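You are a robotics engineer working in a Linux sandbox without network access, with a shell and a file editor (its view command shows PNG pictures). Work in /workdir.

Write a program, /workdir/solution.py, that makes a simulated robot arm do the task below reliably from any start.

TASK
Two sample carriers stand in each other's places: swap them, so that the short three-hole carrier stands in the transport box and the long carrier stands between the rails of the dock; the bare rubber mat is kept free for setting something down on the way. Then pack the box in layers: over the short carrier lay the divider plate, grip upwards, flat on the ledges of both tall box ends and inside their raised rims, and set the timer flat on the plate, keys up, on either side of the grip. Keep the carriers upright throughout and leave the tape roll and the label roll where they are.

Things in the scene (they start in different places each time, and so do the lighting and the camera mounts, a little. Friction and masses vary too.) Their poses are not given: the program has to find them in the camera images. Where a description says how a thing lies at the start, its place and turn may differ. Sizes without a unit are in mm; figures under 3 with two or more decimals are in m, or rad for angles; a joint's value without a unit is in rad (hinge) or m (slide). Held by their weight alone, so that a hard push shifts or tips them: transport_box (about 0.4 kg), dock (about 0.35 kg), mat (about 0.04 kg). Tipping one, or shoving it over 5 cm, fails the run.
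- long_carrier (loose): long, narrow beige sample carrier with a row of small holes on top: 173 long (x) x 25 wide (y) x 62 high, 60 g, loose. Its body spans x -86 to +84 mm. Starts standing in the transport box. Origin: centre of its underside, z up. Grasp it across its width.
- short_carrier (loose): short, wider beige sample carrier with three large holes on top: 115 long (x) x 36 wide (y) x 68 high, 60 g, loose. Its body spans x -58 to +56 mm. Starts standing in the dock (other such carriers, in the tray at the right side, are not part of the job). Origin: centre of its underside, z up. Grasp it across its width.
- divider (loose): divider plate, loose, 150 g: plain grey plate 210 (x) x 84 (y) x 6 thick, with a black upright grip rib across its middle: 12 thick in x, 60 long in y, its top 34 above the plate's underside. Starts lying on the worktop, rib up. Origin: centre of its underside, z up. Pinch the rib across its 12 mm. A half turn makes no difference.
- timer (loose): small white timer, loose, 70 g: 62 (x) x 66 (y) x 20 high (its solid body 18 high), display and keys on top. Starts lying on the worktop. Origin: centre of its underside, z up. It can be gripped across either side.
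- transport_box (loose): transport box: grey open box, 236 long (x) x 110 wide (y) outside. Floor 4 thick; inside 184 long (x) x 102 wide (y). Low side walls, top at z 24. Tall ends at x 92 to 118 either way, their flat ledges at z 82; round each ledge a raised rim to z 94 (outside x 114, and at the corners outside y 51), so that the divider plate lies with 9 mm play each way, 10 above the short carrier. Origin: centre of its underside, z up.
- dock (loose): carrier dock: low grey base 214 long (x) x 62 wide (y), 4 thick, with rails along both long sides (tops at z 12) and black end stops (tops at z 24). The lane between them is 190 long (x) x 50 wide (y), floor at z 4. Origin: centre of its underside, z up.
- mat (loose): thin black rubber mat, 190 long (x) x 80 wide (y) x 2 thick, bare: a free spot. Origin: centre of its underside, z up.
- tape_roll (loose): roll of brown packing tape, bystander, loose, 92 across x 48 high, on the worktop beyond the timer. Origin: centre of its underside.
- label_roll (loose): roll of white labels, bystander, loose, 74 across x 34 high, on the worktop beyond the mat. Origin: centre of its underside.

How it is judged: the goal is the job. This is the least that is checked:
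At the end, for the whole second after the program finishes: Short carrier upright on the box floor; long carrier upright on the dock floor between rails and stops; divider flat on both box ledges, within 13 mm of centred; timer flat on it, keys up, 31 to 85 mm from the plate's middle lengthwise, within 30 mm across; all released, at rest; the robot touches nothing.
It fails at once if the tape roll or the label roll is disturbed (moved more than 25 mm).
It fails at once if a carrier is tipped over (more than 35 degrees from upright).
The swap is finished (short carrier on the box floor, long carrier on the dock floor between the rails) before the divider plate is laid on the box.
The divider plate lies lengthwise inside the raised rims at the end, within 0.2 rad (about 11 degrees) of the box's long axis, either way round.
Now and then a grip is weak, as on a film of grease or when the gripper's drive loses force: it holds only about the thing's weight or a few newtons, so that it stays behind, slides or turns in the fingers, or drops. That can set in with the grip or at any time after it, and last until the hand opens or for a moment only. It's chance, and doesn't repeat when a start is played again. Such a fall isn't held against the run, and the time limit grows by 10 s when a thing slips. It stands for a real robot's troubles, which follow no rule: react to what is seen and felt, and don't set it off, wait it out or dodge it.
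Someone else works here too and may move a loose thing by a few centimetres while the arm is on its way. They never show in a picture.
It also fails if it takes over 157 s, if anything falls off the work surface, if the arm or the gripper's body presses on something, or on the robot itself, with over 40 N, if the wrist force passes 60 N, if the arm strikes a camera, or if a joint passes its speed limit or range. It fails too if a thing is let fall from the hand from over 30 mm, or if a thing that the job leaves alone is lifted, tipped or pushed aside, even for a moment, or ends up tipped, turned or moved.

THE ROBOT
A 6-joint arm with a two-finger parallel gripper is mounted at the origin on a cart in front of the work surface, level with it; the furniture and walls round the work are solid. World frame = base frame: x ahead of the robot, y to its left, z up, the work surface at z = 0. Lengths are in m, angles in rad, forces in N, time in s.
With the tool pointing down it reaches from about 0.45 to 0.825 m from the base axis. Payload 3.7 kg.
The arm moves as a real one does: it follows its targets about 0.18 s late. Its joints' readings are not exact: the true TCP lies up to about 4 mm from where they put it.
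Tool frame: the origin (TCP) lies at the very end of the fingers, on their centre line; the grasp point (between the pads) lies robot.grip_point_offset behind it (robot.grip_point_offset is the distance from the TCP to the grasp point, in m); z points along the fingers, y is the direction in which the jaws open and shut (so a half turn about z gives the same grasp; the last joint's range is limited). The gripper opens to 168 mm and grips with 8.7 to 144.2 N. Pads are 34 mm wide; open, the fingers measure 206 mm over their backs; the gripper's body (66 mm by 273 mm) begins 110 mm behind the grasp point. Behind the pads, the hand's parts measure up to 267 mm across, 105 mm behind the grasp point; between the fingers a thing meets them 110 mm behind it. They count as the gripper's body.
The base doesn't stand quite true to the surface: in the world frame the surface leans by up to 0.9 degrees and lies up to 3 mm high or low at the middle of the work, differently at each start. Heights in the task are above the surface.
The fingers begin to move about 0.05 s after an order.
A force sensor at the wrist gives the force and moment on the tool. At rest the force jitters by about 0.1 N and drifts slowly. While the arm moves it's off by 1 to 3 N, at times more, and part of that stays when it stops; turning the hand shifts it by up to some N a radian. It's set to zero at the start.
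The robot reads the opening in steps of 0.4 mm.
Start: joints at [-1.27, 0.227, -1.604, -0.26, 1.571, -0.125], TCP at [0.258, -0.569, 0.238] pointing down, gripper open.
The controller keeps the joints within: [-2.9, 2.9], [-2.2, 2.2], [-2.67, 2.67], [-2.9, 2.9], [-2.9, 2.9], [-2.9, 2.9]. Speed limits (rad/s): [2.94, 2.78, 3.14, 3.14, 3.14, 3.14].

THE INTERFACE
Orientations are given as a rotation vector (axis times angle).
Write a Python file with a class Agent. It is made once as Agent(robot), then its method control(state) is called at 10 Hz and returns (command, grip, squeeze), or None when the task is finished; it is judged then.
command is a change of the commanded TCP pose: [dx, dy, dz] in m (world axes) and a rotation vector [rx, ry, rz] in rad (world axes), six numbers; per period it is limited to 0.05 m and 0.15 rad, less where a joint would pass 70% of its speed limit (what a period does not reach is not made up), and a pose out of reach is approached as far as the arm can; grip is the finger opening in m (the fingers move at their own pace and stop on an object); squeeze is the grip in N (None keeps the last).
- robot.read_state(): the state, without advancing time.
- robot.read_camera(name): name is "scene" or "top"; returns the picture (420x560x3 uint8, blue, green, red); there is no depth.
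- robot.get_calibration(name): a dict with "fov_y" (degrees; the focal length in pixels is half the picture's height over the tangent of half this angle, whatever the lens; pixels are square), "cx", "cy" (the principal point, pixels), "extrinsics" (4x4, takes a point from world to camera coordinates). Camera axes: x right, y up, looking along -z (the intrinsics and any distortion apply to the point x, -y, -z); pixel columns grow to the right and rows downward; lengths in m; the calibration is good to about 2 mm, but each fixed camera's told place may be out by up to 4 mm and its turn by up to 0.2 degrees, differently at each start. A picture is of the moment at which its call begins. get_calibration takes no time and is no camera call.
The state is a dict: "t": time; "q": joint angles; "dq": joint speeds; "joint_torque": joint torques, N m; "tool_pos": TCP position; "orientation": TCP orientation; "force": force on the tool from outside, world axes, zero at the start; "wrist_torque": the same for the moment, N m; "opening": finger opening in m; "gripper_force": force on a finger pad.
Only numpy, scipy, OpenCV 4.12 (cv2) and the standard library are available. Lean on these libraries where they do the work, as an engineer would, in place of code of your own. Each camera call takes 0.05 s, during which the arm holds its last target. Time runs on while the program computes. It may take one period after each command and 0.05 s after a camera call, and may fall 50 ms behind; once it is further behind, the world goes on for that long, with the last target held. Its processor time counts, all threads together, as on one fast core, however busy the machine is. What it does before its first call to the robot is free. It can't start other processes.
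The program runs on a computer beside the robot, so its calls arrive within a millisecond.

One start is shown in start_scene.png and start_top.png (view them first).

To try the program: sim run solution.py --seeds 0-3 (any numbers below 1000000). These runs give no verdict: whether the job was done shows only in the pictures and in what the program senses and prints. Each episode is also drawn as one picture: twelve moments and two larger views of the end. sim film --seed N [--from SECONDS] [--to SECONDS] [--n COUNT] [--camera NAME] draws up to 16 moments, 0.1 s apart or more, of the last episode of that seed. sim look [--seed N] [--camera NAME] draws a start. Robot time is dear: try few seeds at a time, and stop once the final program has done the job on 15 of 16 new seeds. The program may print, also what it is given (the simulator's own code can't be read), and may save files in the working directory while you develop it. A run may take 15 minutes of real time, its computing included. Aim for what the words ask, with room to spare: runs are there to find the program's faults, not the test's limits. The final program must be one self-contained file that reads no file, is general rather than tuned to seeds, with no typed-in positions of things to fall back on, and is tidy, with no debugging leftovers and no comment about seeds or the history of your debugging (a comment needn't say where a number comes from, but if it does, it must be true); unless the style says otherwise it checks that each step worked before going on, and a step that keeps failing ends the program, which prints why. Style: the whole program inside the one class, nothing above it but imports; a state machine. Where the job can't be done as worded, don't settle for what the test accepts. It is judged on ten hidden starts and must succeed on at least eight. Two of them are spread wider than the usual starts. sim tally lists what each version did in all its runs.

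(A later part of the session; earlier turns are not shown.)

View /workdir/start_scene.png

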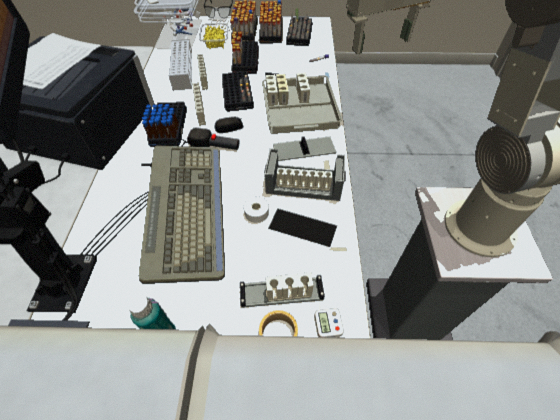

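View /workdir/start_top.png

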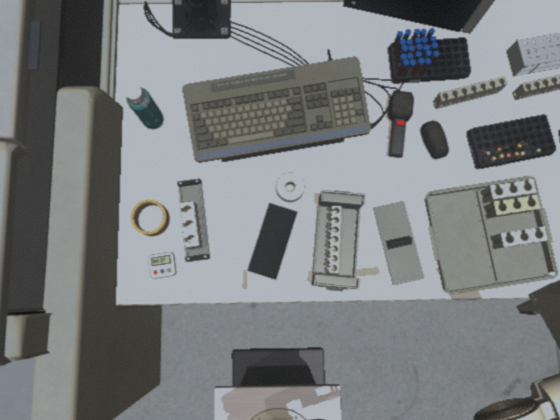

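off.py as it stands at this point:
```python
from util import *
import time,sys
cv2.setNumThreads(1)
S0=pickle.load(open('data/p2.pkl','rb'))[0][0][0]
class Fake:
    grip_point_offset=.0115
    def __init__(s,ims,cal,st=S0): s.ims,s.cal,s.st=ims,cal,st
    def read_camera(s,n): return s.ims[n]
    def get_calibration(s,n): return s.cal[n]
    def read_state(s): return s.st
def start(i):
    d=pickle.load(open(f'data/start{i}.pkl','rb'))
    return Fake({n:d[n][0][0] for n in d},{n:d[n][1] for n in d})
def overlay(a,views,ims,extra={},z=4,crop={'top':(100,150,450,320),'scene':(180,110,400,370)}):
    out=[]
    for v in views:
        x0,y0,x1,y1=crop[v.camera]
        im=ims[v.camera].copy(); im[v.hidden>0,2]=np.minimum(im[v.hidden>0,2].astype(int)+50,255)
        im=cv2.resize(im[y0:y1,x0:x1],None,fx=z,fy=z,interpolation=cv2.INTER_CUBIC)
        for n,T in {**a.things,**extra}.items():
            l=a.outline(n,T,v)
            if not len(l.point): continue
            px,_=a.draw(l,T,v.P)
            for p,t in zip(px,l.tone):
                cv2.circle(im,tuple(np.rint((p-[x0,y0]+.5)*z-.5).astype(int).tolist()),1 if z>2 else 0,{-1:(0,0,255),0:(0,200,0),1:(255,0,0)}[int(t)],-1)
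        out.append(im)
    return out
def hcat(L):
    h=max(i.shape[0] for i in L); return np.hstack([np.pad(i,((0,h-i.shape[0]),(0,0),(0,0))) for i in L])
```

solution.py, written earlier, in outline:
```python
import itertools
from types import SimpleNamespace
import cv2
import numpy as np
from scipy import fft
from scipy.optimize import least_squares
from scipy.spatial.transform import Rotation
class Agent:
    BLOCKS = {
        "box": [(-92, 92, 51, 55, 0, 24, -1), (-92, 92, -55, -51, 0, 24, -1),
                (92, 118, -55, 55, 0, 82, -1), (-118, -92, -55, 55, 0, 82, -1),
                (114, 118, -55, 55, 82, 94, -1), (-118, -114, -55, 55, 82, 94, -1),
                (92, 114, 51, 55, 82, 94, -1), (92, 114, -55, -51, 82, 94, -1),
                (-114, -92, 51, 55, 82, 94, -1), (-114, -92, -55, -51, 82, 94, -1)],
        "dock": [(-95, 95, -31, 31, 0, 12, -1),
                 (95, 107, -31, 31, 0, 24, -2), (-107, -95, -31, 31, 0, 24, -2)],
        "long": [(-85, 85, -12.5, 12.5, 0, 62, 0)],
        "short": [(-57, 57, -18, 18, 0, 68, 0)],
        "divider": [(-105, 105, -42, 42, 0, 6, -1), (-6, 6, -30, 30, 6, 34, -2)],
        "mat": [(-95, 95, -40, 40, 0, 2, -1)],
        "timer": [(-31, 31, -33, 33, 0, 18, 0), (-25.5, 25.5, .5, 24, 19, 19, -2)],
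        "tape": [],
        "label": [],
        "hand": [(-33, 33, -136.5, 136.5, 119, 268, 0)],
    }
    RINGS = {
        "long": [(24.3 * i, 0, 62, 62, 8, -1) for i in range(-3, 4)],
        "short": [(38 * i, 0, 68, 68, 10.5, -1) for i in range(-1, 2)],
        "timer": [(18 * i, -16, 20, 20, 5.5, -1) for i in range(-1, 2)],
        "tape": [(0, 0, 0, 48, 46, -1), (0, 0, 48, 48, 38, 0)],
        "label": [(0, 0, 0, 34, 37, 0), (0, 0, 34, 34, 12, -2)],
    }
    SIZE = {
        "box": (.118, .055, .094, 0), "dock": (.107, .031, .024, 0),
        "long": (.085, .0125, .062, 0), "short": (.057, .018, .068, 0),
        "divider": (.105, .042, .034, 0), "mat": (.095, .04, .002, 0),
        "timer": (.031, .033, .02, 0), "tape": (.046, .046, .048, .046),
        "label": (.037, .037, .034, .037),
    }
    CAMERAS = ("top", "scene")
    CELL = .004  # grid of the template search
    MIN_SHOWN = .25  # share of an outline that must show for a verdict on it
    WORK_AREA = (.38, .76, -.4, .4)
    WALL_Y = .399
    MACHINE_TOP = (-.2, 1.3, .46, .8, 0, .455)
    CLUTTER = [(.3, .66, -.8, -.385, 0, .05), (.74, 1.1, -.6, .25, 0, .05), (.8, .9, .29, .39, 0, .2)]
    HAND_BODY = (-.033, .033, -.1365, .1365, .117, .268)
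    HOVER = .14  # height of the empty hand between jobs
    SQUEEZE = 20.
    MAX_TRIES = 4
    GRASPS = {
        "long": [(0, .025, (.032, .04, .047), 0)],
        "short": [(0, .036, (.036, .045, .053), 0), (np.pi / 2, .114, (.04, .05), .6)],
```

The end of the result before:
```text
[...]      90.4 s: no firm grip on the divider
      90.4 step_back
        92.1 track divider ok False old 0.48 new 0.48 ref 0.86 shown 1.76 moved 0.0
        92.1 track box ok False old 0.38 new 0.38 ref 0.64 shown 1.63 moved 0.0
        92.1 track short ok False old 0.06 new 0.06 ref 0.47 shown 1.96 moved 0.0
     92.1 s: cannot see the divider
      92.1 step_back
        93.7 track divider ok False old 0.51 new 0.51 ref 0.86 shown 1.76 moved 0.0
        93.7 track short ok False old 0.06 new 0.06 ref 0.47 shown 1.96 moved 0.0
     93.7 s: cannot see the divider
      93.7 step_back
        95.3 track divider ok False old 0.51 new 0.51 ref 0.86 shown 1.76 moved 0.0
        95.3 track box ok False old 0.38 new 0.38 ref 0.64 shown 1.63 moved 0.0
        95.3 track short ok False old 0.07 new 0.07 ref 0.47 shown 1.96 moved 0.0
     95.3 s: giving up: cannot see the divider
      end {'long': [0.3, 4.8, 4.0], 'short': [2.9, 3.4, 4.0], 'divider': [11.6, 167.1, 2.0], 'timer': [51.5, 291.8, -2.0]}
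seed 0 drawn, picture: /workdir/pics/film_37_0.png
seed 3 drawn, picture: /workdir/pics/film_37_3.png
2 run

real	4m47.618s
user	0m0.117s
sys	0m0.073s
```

```bash
cd /workdir; export OMP_NUM_THREADS=1 OPENBLAS_NUM_THREADS=1
cat > rep.py <<'E'
from off import *
from solution import Agent
from types import SimpleNamespace as NS
def load(seed):
    f=open(f'data/run{seed}.pkl','rb');R=[]
    while 1:
        try:R.append(pickle.load(f))
        except EOFError:return R
def agent(R,rec):
    _,st,ims,things,bench,corr,held,gh,fs,phase=rec
    a=Agent(Fake(ims,R[0][1],st));a.things=dict(things);a.bench=bench;a.correction=corr;a.held=held;a.grasp=NS(hand=gh);a.first_score=fs
    if held:a.things[held]=a.hand()@np.linalg.inv(gh)
    return a,a.take_views(),ims
def at(R,t): return agent(R,min((r for r in R if r[0]=='view'),key=lambda r:abs(r[1]['t']-t)))
if __name__=='__main__':
    out=[]
    for arg in sys.argv[1:]:
        s,n,t=arg.split(':');a,V,ims=at(load(s),float(t))
        crop={}
        for v in V:
            u=a.project(v.P,a.things[n][None,:3,3]+[0,0,.02])[0].astype(int);crop[v.camera]=(max(u[0]-65,0),max(u[1]-60,0),max(u[0]-65,0)+130,max(u[1]-60,0)+120)
        o=overlay(a,V,ims,crop=crop,z=4);raw=[cv2.resize(ims[c][y0:y1,x0:x1],None,fx=4,fy=4,interpolation=cv2.INTER_CUBIC) for c,(x0,y0,x1,y1) in crop.items()]
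        out.append(hcat([raw[0],o[0],raw[1],o[1]]))
    cv2.imwrite('z1.png',np.vstack(out))
E
python3 rep.py 3:short:7.5 3:divider:70.6 0:divider:58.6 0:divider:74.2
```

View /workdir/z1.png

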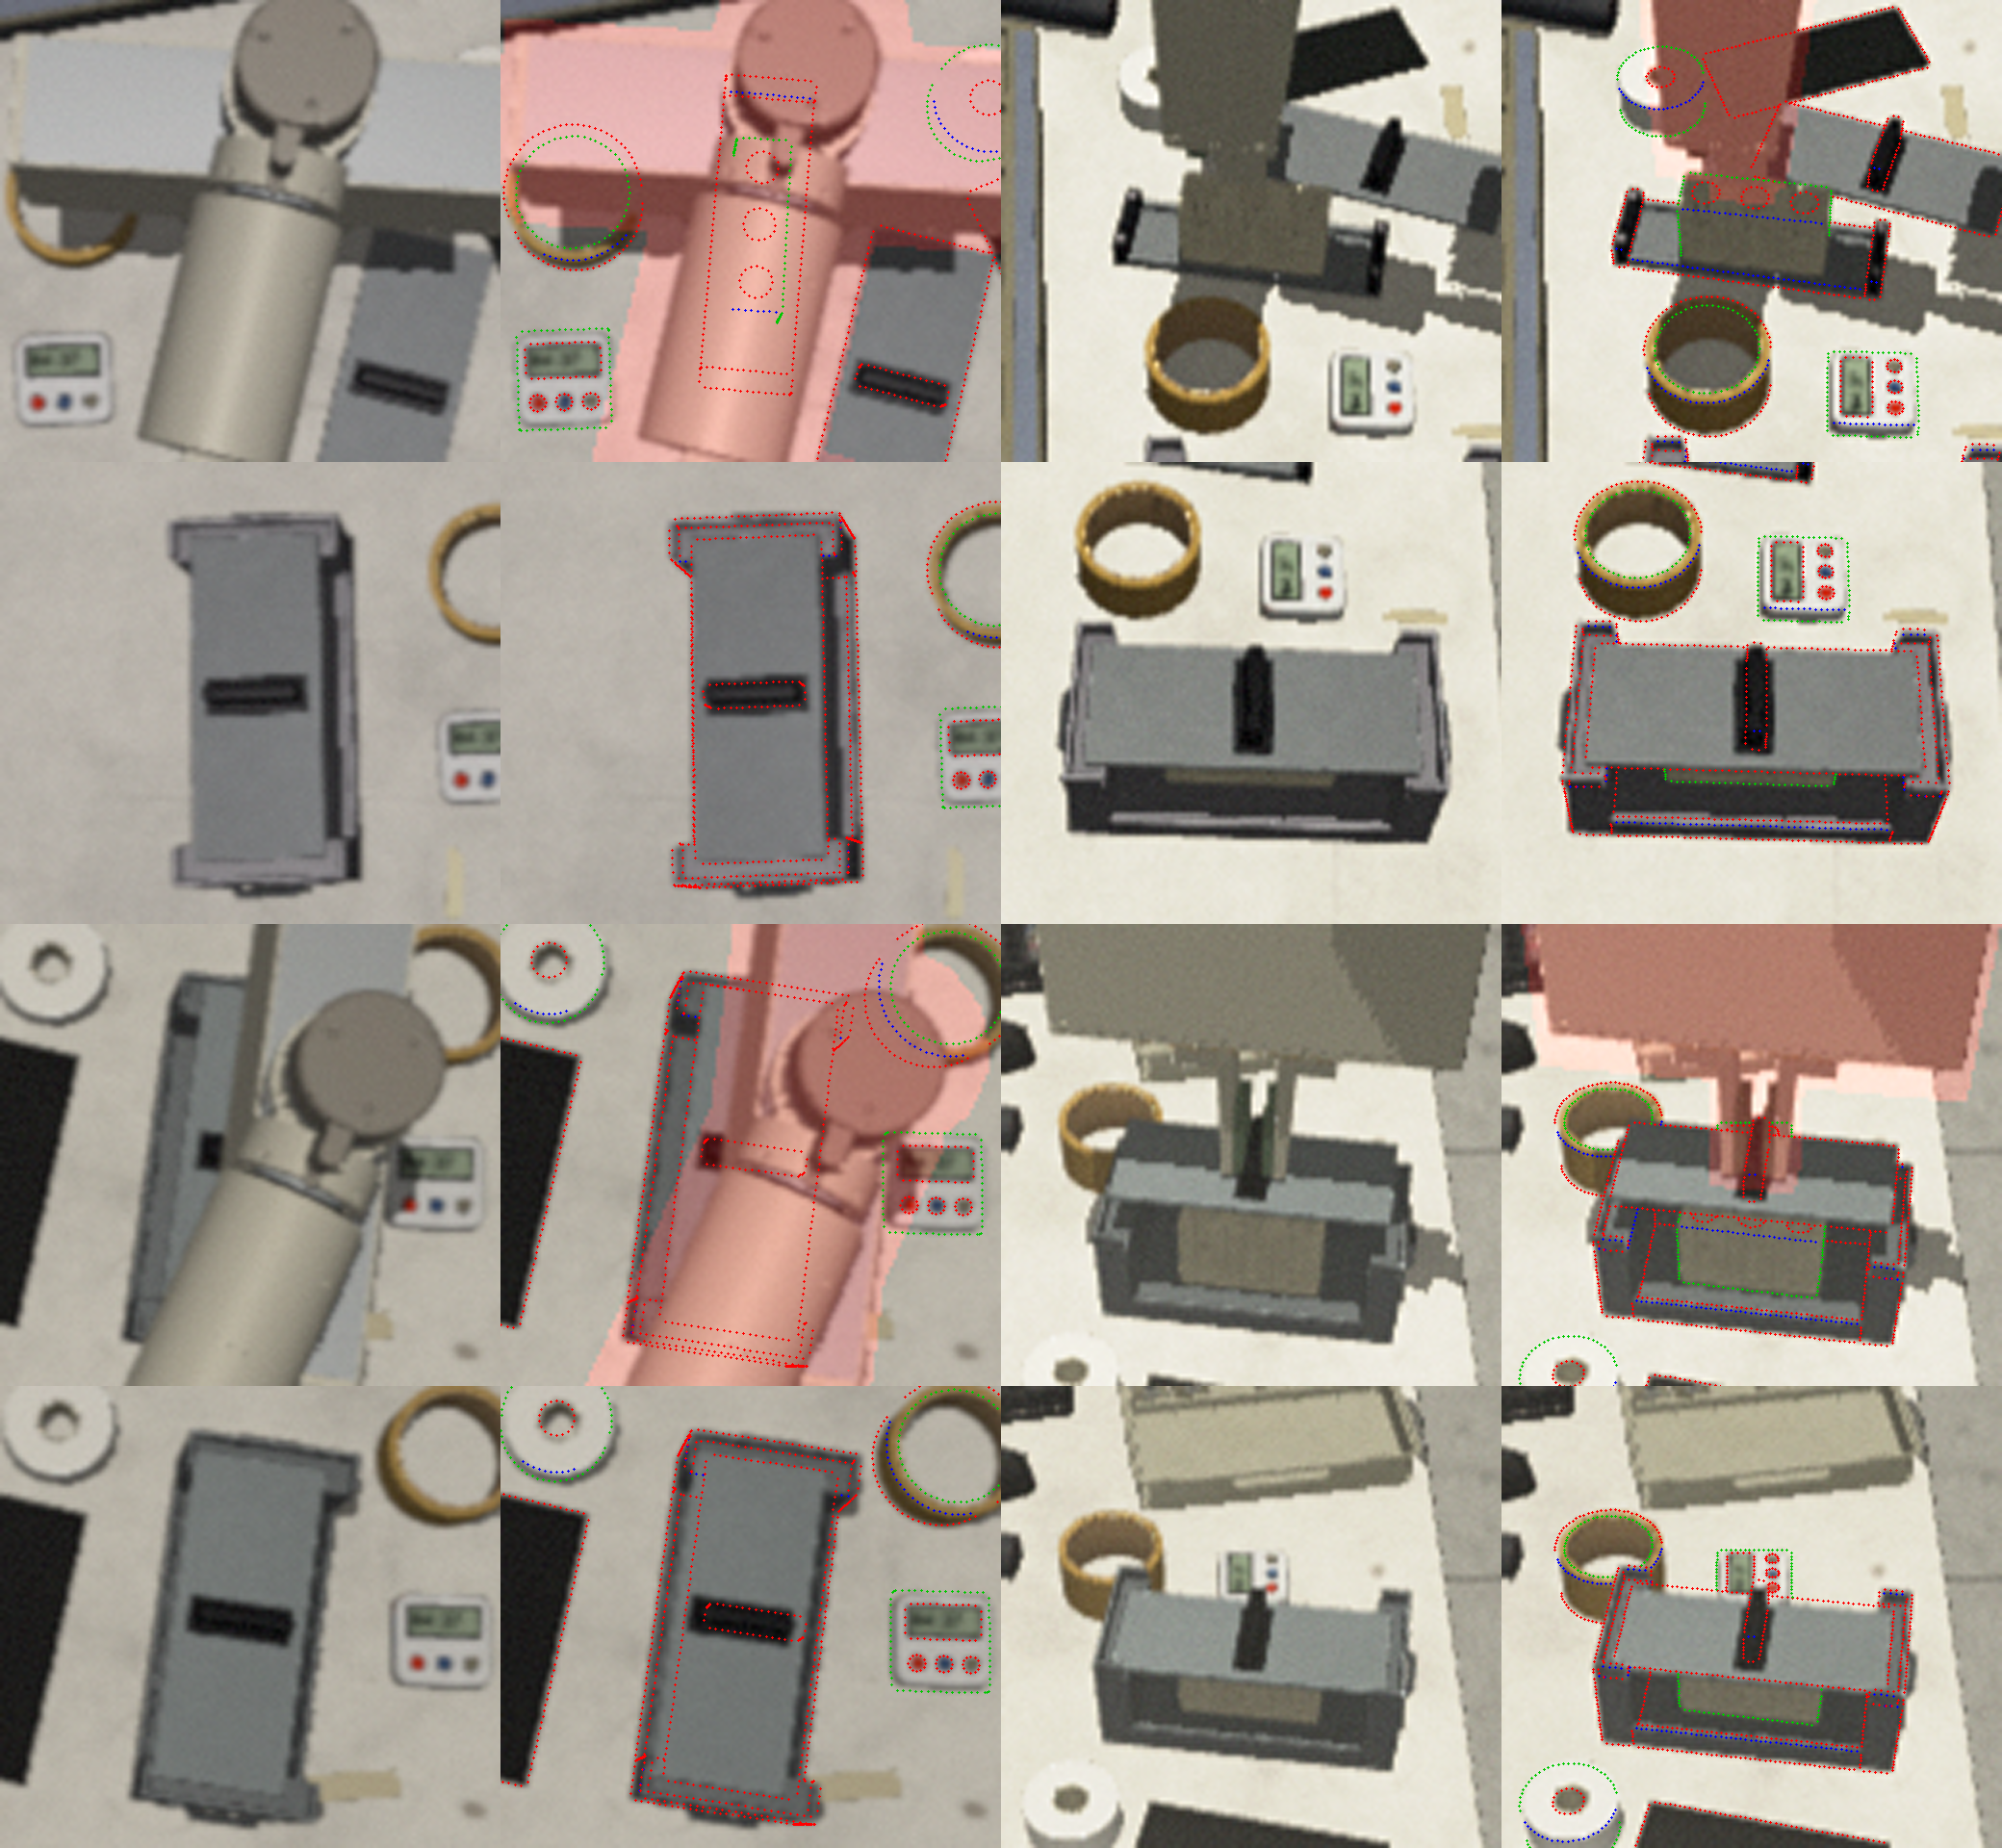

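```bash
cd /workdir; export OMP_NUM_THREADS=1 OPENBLAS_NUM_THREADS=1
cat > tr.py <<'E'
from rep import *
R=load(sys.argv[1])
for a in sys.argv[2:]:
  t0,t1=map(float,a.split('-'))
  for r in R:
    if r[0]=='tick' and t0<=r[1]['t']<=t1:
        s=r[1];print(f"{s['t']:.1f} {r[2]:9} cmd z {r[4][2,3]*1000:.1f} pos",(s['tool_pos']*1000).round(1),s['force'].round(1),s['wrist_torque'].round(3),f"open {s['opening']*1000:.1f}/{r[5]*1000:.0f} gf {s['gripper_force']:.1f}")
  print()
E
python3 tr.py 0 11.5-13.5 17.5-18.6 48-49 60.5-61.5; python3 tr.py 3 21.4-22.2
cat > t5.py <<'E'
from rep import *
for s,t,n in((0,8,'short'),(0,63.4,'short'),(3,25.9,'short'),(3,40.3,'long')):
    a,V,ims=at(load(s),t);T=a.things[n]
    for k in range(6):
        S=a.slid(T,np.random.randn(3)*[.002,.002,.03]);F=a.refine(n,S,V);d=np.linalg.solve(T,F)
        print(s,n,(d[:2,3]*1000).round(1),d[1,0].round(3),a.rate(n,[F],V)[0].round(2),[a.rate(n,[F],[v])[0].round(2) for v in V])
E
python3 t5.py; python3 rep.py 0:short:63.4 0:short:8 3:long:40.3 0:long:38.4
```

View /workdir/z1.png

```text
11.5 grip      cmd z 46.5 pos [589.8 301.5  47.3] [ 0.2 -0.3 -0.4] [-0.019  0.035  0.001] open 128.7/121 gf 0.0
11.6 grip      cmd z 46.5 pos [589.8 301.5  47.2] [ 0.1 -0.2 -0.1] [-0.02   0.028 -0.016] open 123.8/116 gf 0.0
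11.7 grip      cmd z 46.5 pos [589.7 301.5  47.1] [ 0.3 -0.3 -0.2] [-0.015  0.013  0.005] open 118.6/111 gf 0.0
11.8 grip      cmd z 46.5 pos [589.7 301.5  47.1] [-0.  -0.3  1.3] [-0.053  0.249  0.011] open 114.1/106 gf 20.0
11.9 grip      cmd z 46.5 pos [589.7 301.5  47.1] [-0.2 -0.4  1.1] [-0.062  0.236  0.004] open 114.1/0 gf 20.0
12.0 grip      cmd z 46.5 pos [589.7 301.5  47.1] [-0.1 -0.4  0.9] [-0.065  0.247  0.001] open 114.1/0 gf 20.0
12.1 carry     cmd z 51.5 pos [589.7 301.5  47.1] [ 0.1 -0.4  1.1] [-0.071  0.237  0.006] open 114.1/0 gf 20.0
12.2 carry     cmd z 64.5 pos [589.7 301.5  47.1] [ 0.9  0.2 -0. ] [ 0.021 -0.061  0.002] open 114.1/0 gf 20.0
12.3 carry     cmd z 83.1 pos [588.2 300.9  47.7] [ 0.2  0.5 -2.5] [-0.008  0.036  0.002] open 114.1/0 gf 20.0
12.4 carry     cmd z 104.3 pos [587.3 300.6  55.2] [-0.1  0.5 -3.4] [-0.023  0.039  0.002] open 114.1/0 gf 20.0
12.5 carry     cmd z 125.5 pos [588.4 301.   71.2] [ 0.2  1.4 -1.7] [-0.001 -0.014 -0.009] open 114.1/0 gf 20.0
12.6 carry     cmd z 144.0 pos [589.3 301.3  90.9] [ 0.2  0.2 -1.1] [-0.008  0.013  0.001] open 114.1/0 gf 20.0
12.7 carry     cmd z 157.1 pos [589.8 301.5 112.1] [ 0.4 -0.6  0. ] [-0.015  0.002  0.007] open 114.1/0 gf 20.0
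12.8 carry     cmd z 162.1 pos [590.3 301.7 132.3] [ 0.5 -0.4  0. ] [-0.033 -0.004 -0.011] open 114.1/0 gf 20.0
12.9 carry     cmd z 162.1 pos [590.6 301.8 148.9] [ 1.  -1.   0.4] [-0.025  0.004  0.003] open 114.1/0 gf 20.0
13.0 carry     cmd z 162.0 pos [590.5 301.7 159. ] [ 1.  -0.4  1.3] [0.057 0.002 0.006] open 114.1/0 gf 20.0
13.1 carry     cmd z 162.0 pos [589.3 299.1 161.8] [0.6 1.7 1. ] [ 0.201 -0.023  0.006] open 114.1/0 gf 20.0
13.2 carry     cmd z 162.0 pos [586.3 289.3 160.5] [ 0.5  1.6 -1.1] [0.225 0.003 0.018] open 114.1/0 gf 20.0
13.3 carry     cmd z 161.9 pos [582.8 271.8 159.9] [ 1.7  0.6 -1. ] [ 0.173 -0.014  0.002] open 114.1/0 gf 20.0
13.4 carry     cmd z 161.9 pos [579.  248.2 160.6] [1.6 2.5 0.5] [ 0.152 -0.032  0.003] open 114.1/0 gf 20.0

17.6 set_down  cmd z 43.6 pos [532.4  -5.8  48.4] [ 0.9 -0.1 -1.9] [-0.025 -0.022  0.001] open 114.1/0 gf 20.0
17.7 set_down  cmd z 42.6 pos [532.   -5.8  45.5] [ 0.5 -0.4 -1.5] [-0.02   0.001  0.009] open 114.1/0 gf 20.0
17.8 set_down  cmd z 41.6 pos [532.4  -5.8  44.6] [ 0.9 -0.1 -0.8] [-0.006 -0.008 -0.006] open 114.1/0 gf 20.0
17.9 set_down  cmd z 40.6 pos [532.9  -5.9  44.1] [ 1.2 -0.2 -0.8] [-0.015 -0.011  0.003] open 114.1/0 gf 20.0
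18.0 set_down  cmd z 39.6 pos [532.9  -5.9  43.2] [ 1.  -0.3 -0.1] [-0.023 -0.017  0.005] open 114.1/0 gf 20.0
18.1 set_down  cmd z 42.4 pos [533.1  -5.9  42.4] [-18.    2.3  33.7] [ 1.039  7.056 -0.082] open 114.1/0 gf 20.1
18.2 set_down  cmd z 42.4 pos [533.2  -5.9  42.1] [-25.2   2.4  42.4] [1.121 9.077 0.033] open 114.1/0 gf 20.2
18.3 set_down  cmd z 42.4 pos [533.1  -5.9  42.2] [ 0.4 -1.   5. ] [-0.086  0.544  0.026] open 114.1/0 gf 20.0
18.4 set_down  cmd z 42.4 pos [532.7  -5.8  42.2] [ 2.1 -0.9  1. ] [-0.097 -0.351 -0.009] open 114.1/146 gf 20.0
18.5 set_down  cmd z 42.4 pos [532.4  -5.7  42.2] [ 1.5 -0.9  0.1] [-0.04  -0.01   0.006] open 117.4/146 gf 0.0
18.6 set_down  cmd z 42.4 pos [532.2  -5.7  42.3] [ 1.3 -0.8  0.6] [-0.027 -0.026  0.005] open 130.9/146 gf 0.0

48.0 set_down  cmd z 42.5 pos [ 535.3 -164.6   52.3] [-2.2 -0.4 -0.2] [-0.016  0.086  0.011] open 35.9/0 gf 19.9
48.1 set_down  cmd z 41.5 pos [ 535.4 -164.6   49.6] [-2.2 -0.7 -1.1] [-0.034  0.108  0.028] open 35.9/0 gf 19.9
48.2 set_down  cmd z 40.5 pos [ 535.  -164.4   45.5] [-1.8 -0.8 -0.7] [-0.006  0.105  0.016] open 35.9/0 gf 19.9
48.3 set_down  cmd z 39.5 pos [ 534.5 -164.2   42.4] [-2.3 -0.9 -1. ] [-0.014  0.106  0.024] open 35.9/0 gf 19.9
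48.4 set_down  cmd z 38.5 pos [ 534.8 -164.3   41.4] [-2.6  0.   1.7] [0.051 0.17  0.02 ] open 35.9/0 gf 19.9
48.5 set_down  cmd z 41.3 pos [ 535.6 -164.7   41.3] [-4.6 -0.2  8. ] [0.293 0.615 0.038] open 35.9/0 gf 20.0
48.6 set_down  cmd z 41.3 pos [ 536.2 -165.    41.3] [-6.7  0.5 16.7] [0.607 1.335 0.04 ] open 35.9/0 gf 20.0
48.7 set_down  cmd z 41.3 pos [ 536.  -164.9   41.3] [-1.  -1.3  4.1] [-0.097 -0.218  0.013] open 35.9/0 gf 19.9
48.8 set_down  cmd z 41.3 pos [ 535.4 -164.6   41.4] [-2.3 -0.5  0.2] [-0.016 -0.005  0.01 ] open 35.9/68 gf 19.9
48.9 set_down  cmd z 41.3 pos [ 535.1 -164.5   41.5] [-2.2 -0.5  0.1] [-0.006  0.111  0.012] open 39.3/68 gf 0.0

60.6 set_down  cmd z 115.9 pos [ 537.1 -132.5  120.9] [ 1.1 -1.  -2.1] [ 1.037 -0.17   0.01 ] open 12.0/0 gf 20.0
60.7 set_down  cmd z 114.9 pos [ 536.7 -132.3  118.6] [ 0.9 -0.8 -2.3] [ 1.075 -0.148  0.006] open 12.0/0 gf 20.0
60.8 set_down  cmd z 113.9 pos [ 536.5 -132.2  117. ] [ 1.1 -0.9 -2.4] [ 1.078 -0.171  0.007] open 12.0/0 gf 20.0
60.9 set_down  cmd z 112.9 pos [ 536.7 -132.2  116.1] [ 1.4 -0.6 -1.6] [ 1.056 -0.034 -0.003] open 12.0/0 gf 20.0
61.0 set_down  cmd z 115.4 pos [ 536.9 -132.2  115.4] [ 1.1 -0.4  1.7] [ 1.027  0.371 -0.086] open 12.0/0 gf 20.0
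61.1 set_down  cmd z 115.4 pos [ 537.2 -132.3  115. ] [-0.7  1.9  8.2] [ 1.129  0.889 -0.288] open 12.0/0 gf 20.1
61.2 set_down  cmd z 115.4 pos [ 537.1 -132.2  115.1] [1.7 0.8 5. ] [ 1.09   0.176 -0.025] open 12.0/0 gf 20.1
61.3 set_down  cmd z 118.2 pos [ 536.8 -132.1  115.2] [2.9 0.4 1.9] [ 1.175 -0.133 -0.038] open 12.0/0 gf 20.0
61.4 set_down  cmd z 124.5 pos [ 536.3 -132.   115.2] [2.3 0.7 1.7] [ 1.208 -0.134 -0.042] open 12.0/0 gf 20.0
61.5 set_down  cmd z 130.7 pos [ 535.6 -131.9  116.2] [ 0.4 -0.6 -2.7] [ 1.13  -0.148  0.002] open 12.0/0 gf 20.0

21.4 set_down  cmd z 37.5 pos [ 557.3 -298.    41.1] [-0.5 -0.4 -0.7] [ 0.005  0.038 -0.013] open 35.9/0 gf 19.9
21.5 set_down  cmd z 36.5 pos [ 557.2 -297.9   39.9] [-0.5  0.  -0.6] [0.017 0.044 0.005] open 35.9/0 gf 19.9
21.6 set_down  cmd z 35.5 pos [ 557.2 -297.9   38.7] [-1.1 -0.4 -0.9] [ 0.     0.053 -0.001] open 35.9/0 gf 19.9
21.7 set_down  cmd z 34.5 pos [ 557.1 -297.9   37.7] [-0.4 -0.1 -0.6] [0.009 0.051 0.001] open 35.9/0 gf 19.9
21.8 set_down  cmd z 37.1 pos [ 557.3 -298.2   37.1] [-6.2  1.2 11.3] [0.675 1.347 0.133] open 35.9/0 gf 20.0
21.9 set_down  cmd z 37.1 pos [ 557.8 -298.6   37. ] [-8.   2.7 17.5] [1.231 1.933 0.083] open 35.9/0 gf 20.0
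22.0 set_down  cmd z 37.1 pos [ 557.7 -298.5   37.1] [-0.6  0.8  6.2] [ 0.47  -0.209  0.04 ] open 35.9/0 gf 20.0
22.1 set_down  cmd z 37.1 pos [ 557.5 -298.3   37.2] [ 1.2 -1.   2.2] [-0.118 -0.61  -0.074] open 35.9/68 gf 19.9

0 short [4.8 0.3] -0.001 [0.46] [array([0.34]), array([0.49])]
0 short [4.9 0.1] 0.007 [0.47] [array([0.37]), array([0.49])]
0 short [4.8 0.3] -0.002 [0.46] [array([0.34]), array([0.49])]
0 short [4.8 0.2] -0.0 [0.46] [array([0.35]), array([0.49])]
0 short [-4.9  0.1] 0.007 [0.22] [array([0.17]), array([0.22])]
0 short [-3.7  0.4] -0.0 [0.21] [array([0.19]), array([0.2])]
0 short [-1.2  5. ] -0.003 [0.56] [array([0.55]), array([0.54])]
0 short [-1.2  4.9] -0.006 [0.56] [array([0.55]), array([0.54])]
0 short [-1.1  5. ] -0.004 [0.56] [array([0.55]), array([0.54])]
0 short [-1.3  4.7] 0.005 [0.57] [array([0.55]), array([0.54])]
0 short [-1.1  5. ] -0.005 [0.56] [array([0.55]), array([0.54])]
0 short [-1.1  5. ] -0.005 [0.56] [array([0.55]), array([0.54])]
3 short [1.6 2. ] -0.066 [0.6] [array([0.6]), array([0.39])]
3 short [1.5 3.5] -0.002 [0.64] [array([0.64]), array([0.44])]
3 short [1.4 3.5] -0.004 [0.64] [array([0.64]), array([0.44])]
3 short [1.5 3.5] -0.002 [0.64] [array([0.64]), array([0.44])]
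3 short [1.5 3.5] -0.003 [0.64] [array([0.64]), array([0.44])]
3 short [1.5 3.5] -0.001 [0.64] [array([0.64]), array([0.44])]
3 long [ 1.3 -2.4] -0.005 [0.6] [array([0.54]), array([0.62])]
3 long [ 1.3 -2.4] -0.006 [0.6] [array([0.53]), array([0.62])]
3 long [ 1.2 -2.4] -0.004 [0.61] [array([0.54]), array([0.62])]
3 long [ 1.3 -2.4] -0.006 [0.6] [array([0.53]), array([0.62])]
3 long [ 1.1 -2.4] 0.002 [0.62] [array([0.55]), array([0.63])]
3 long [ 1.2 -2.4] -0.004 [0.61] [array([0.54]), array([0.62])]
```

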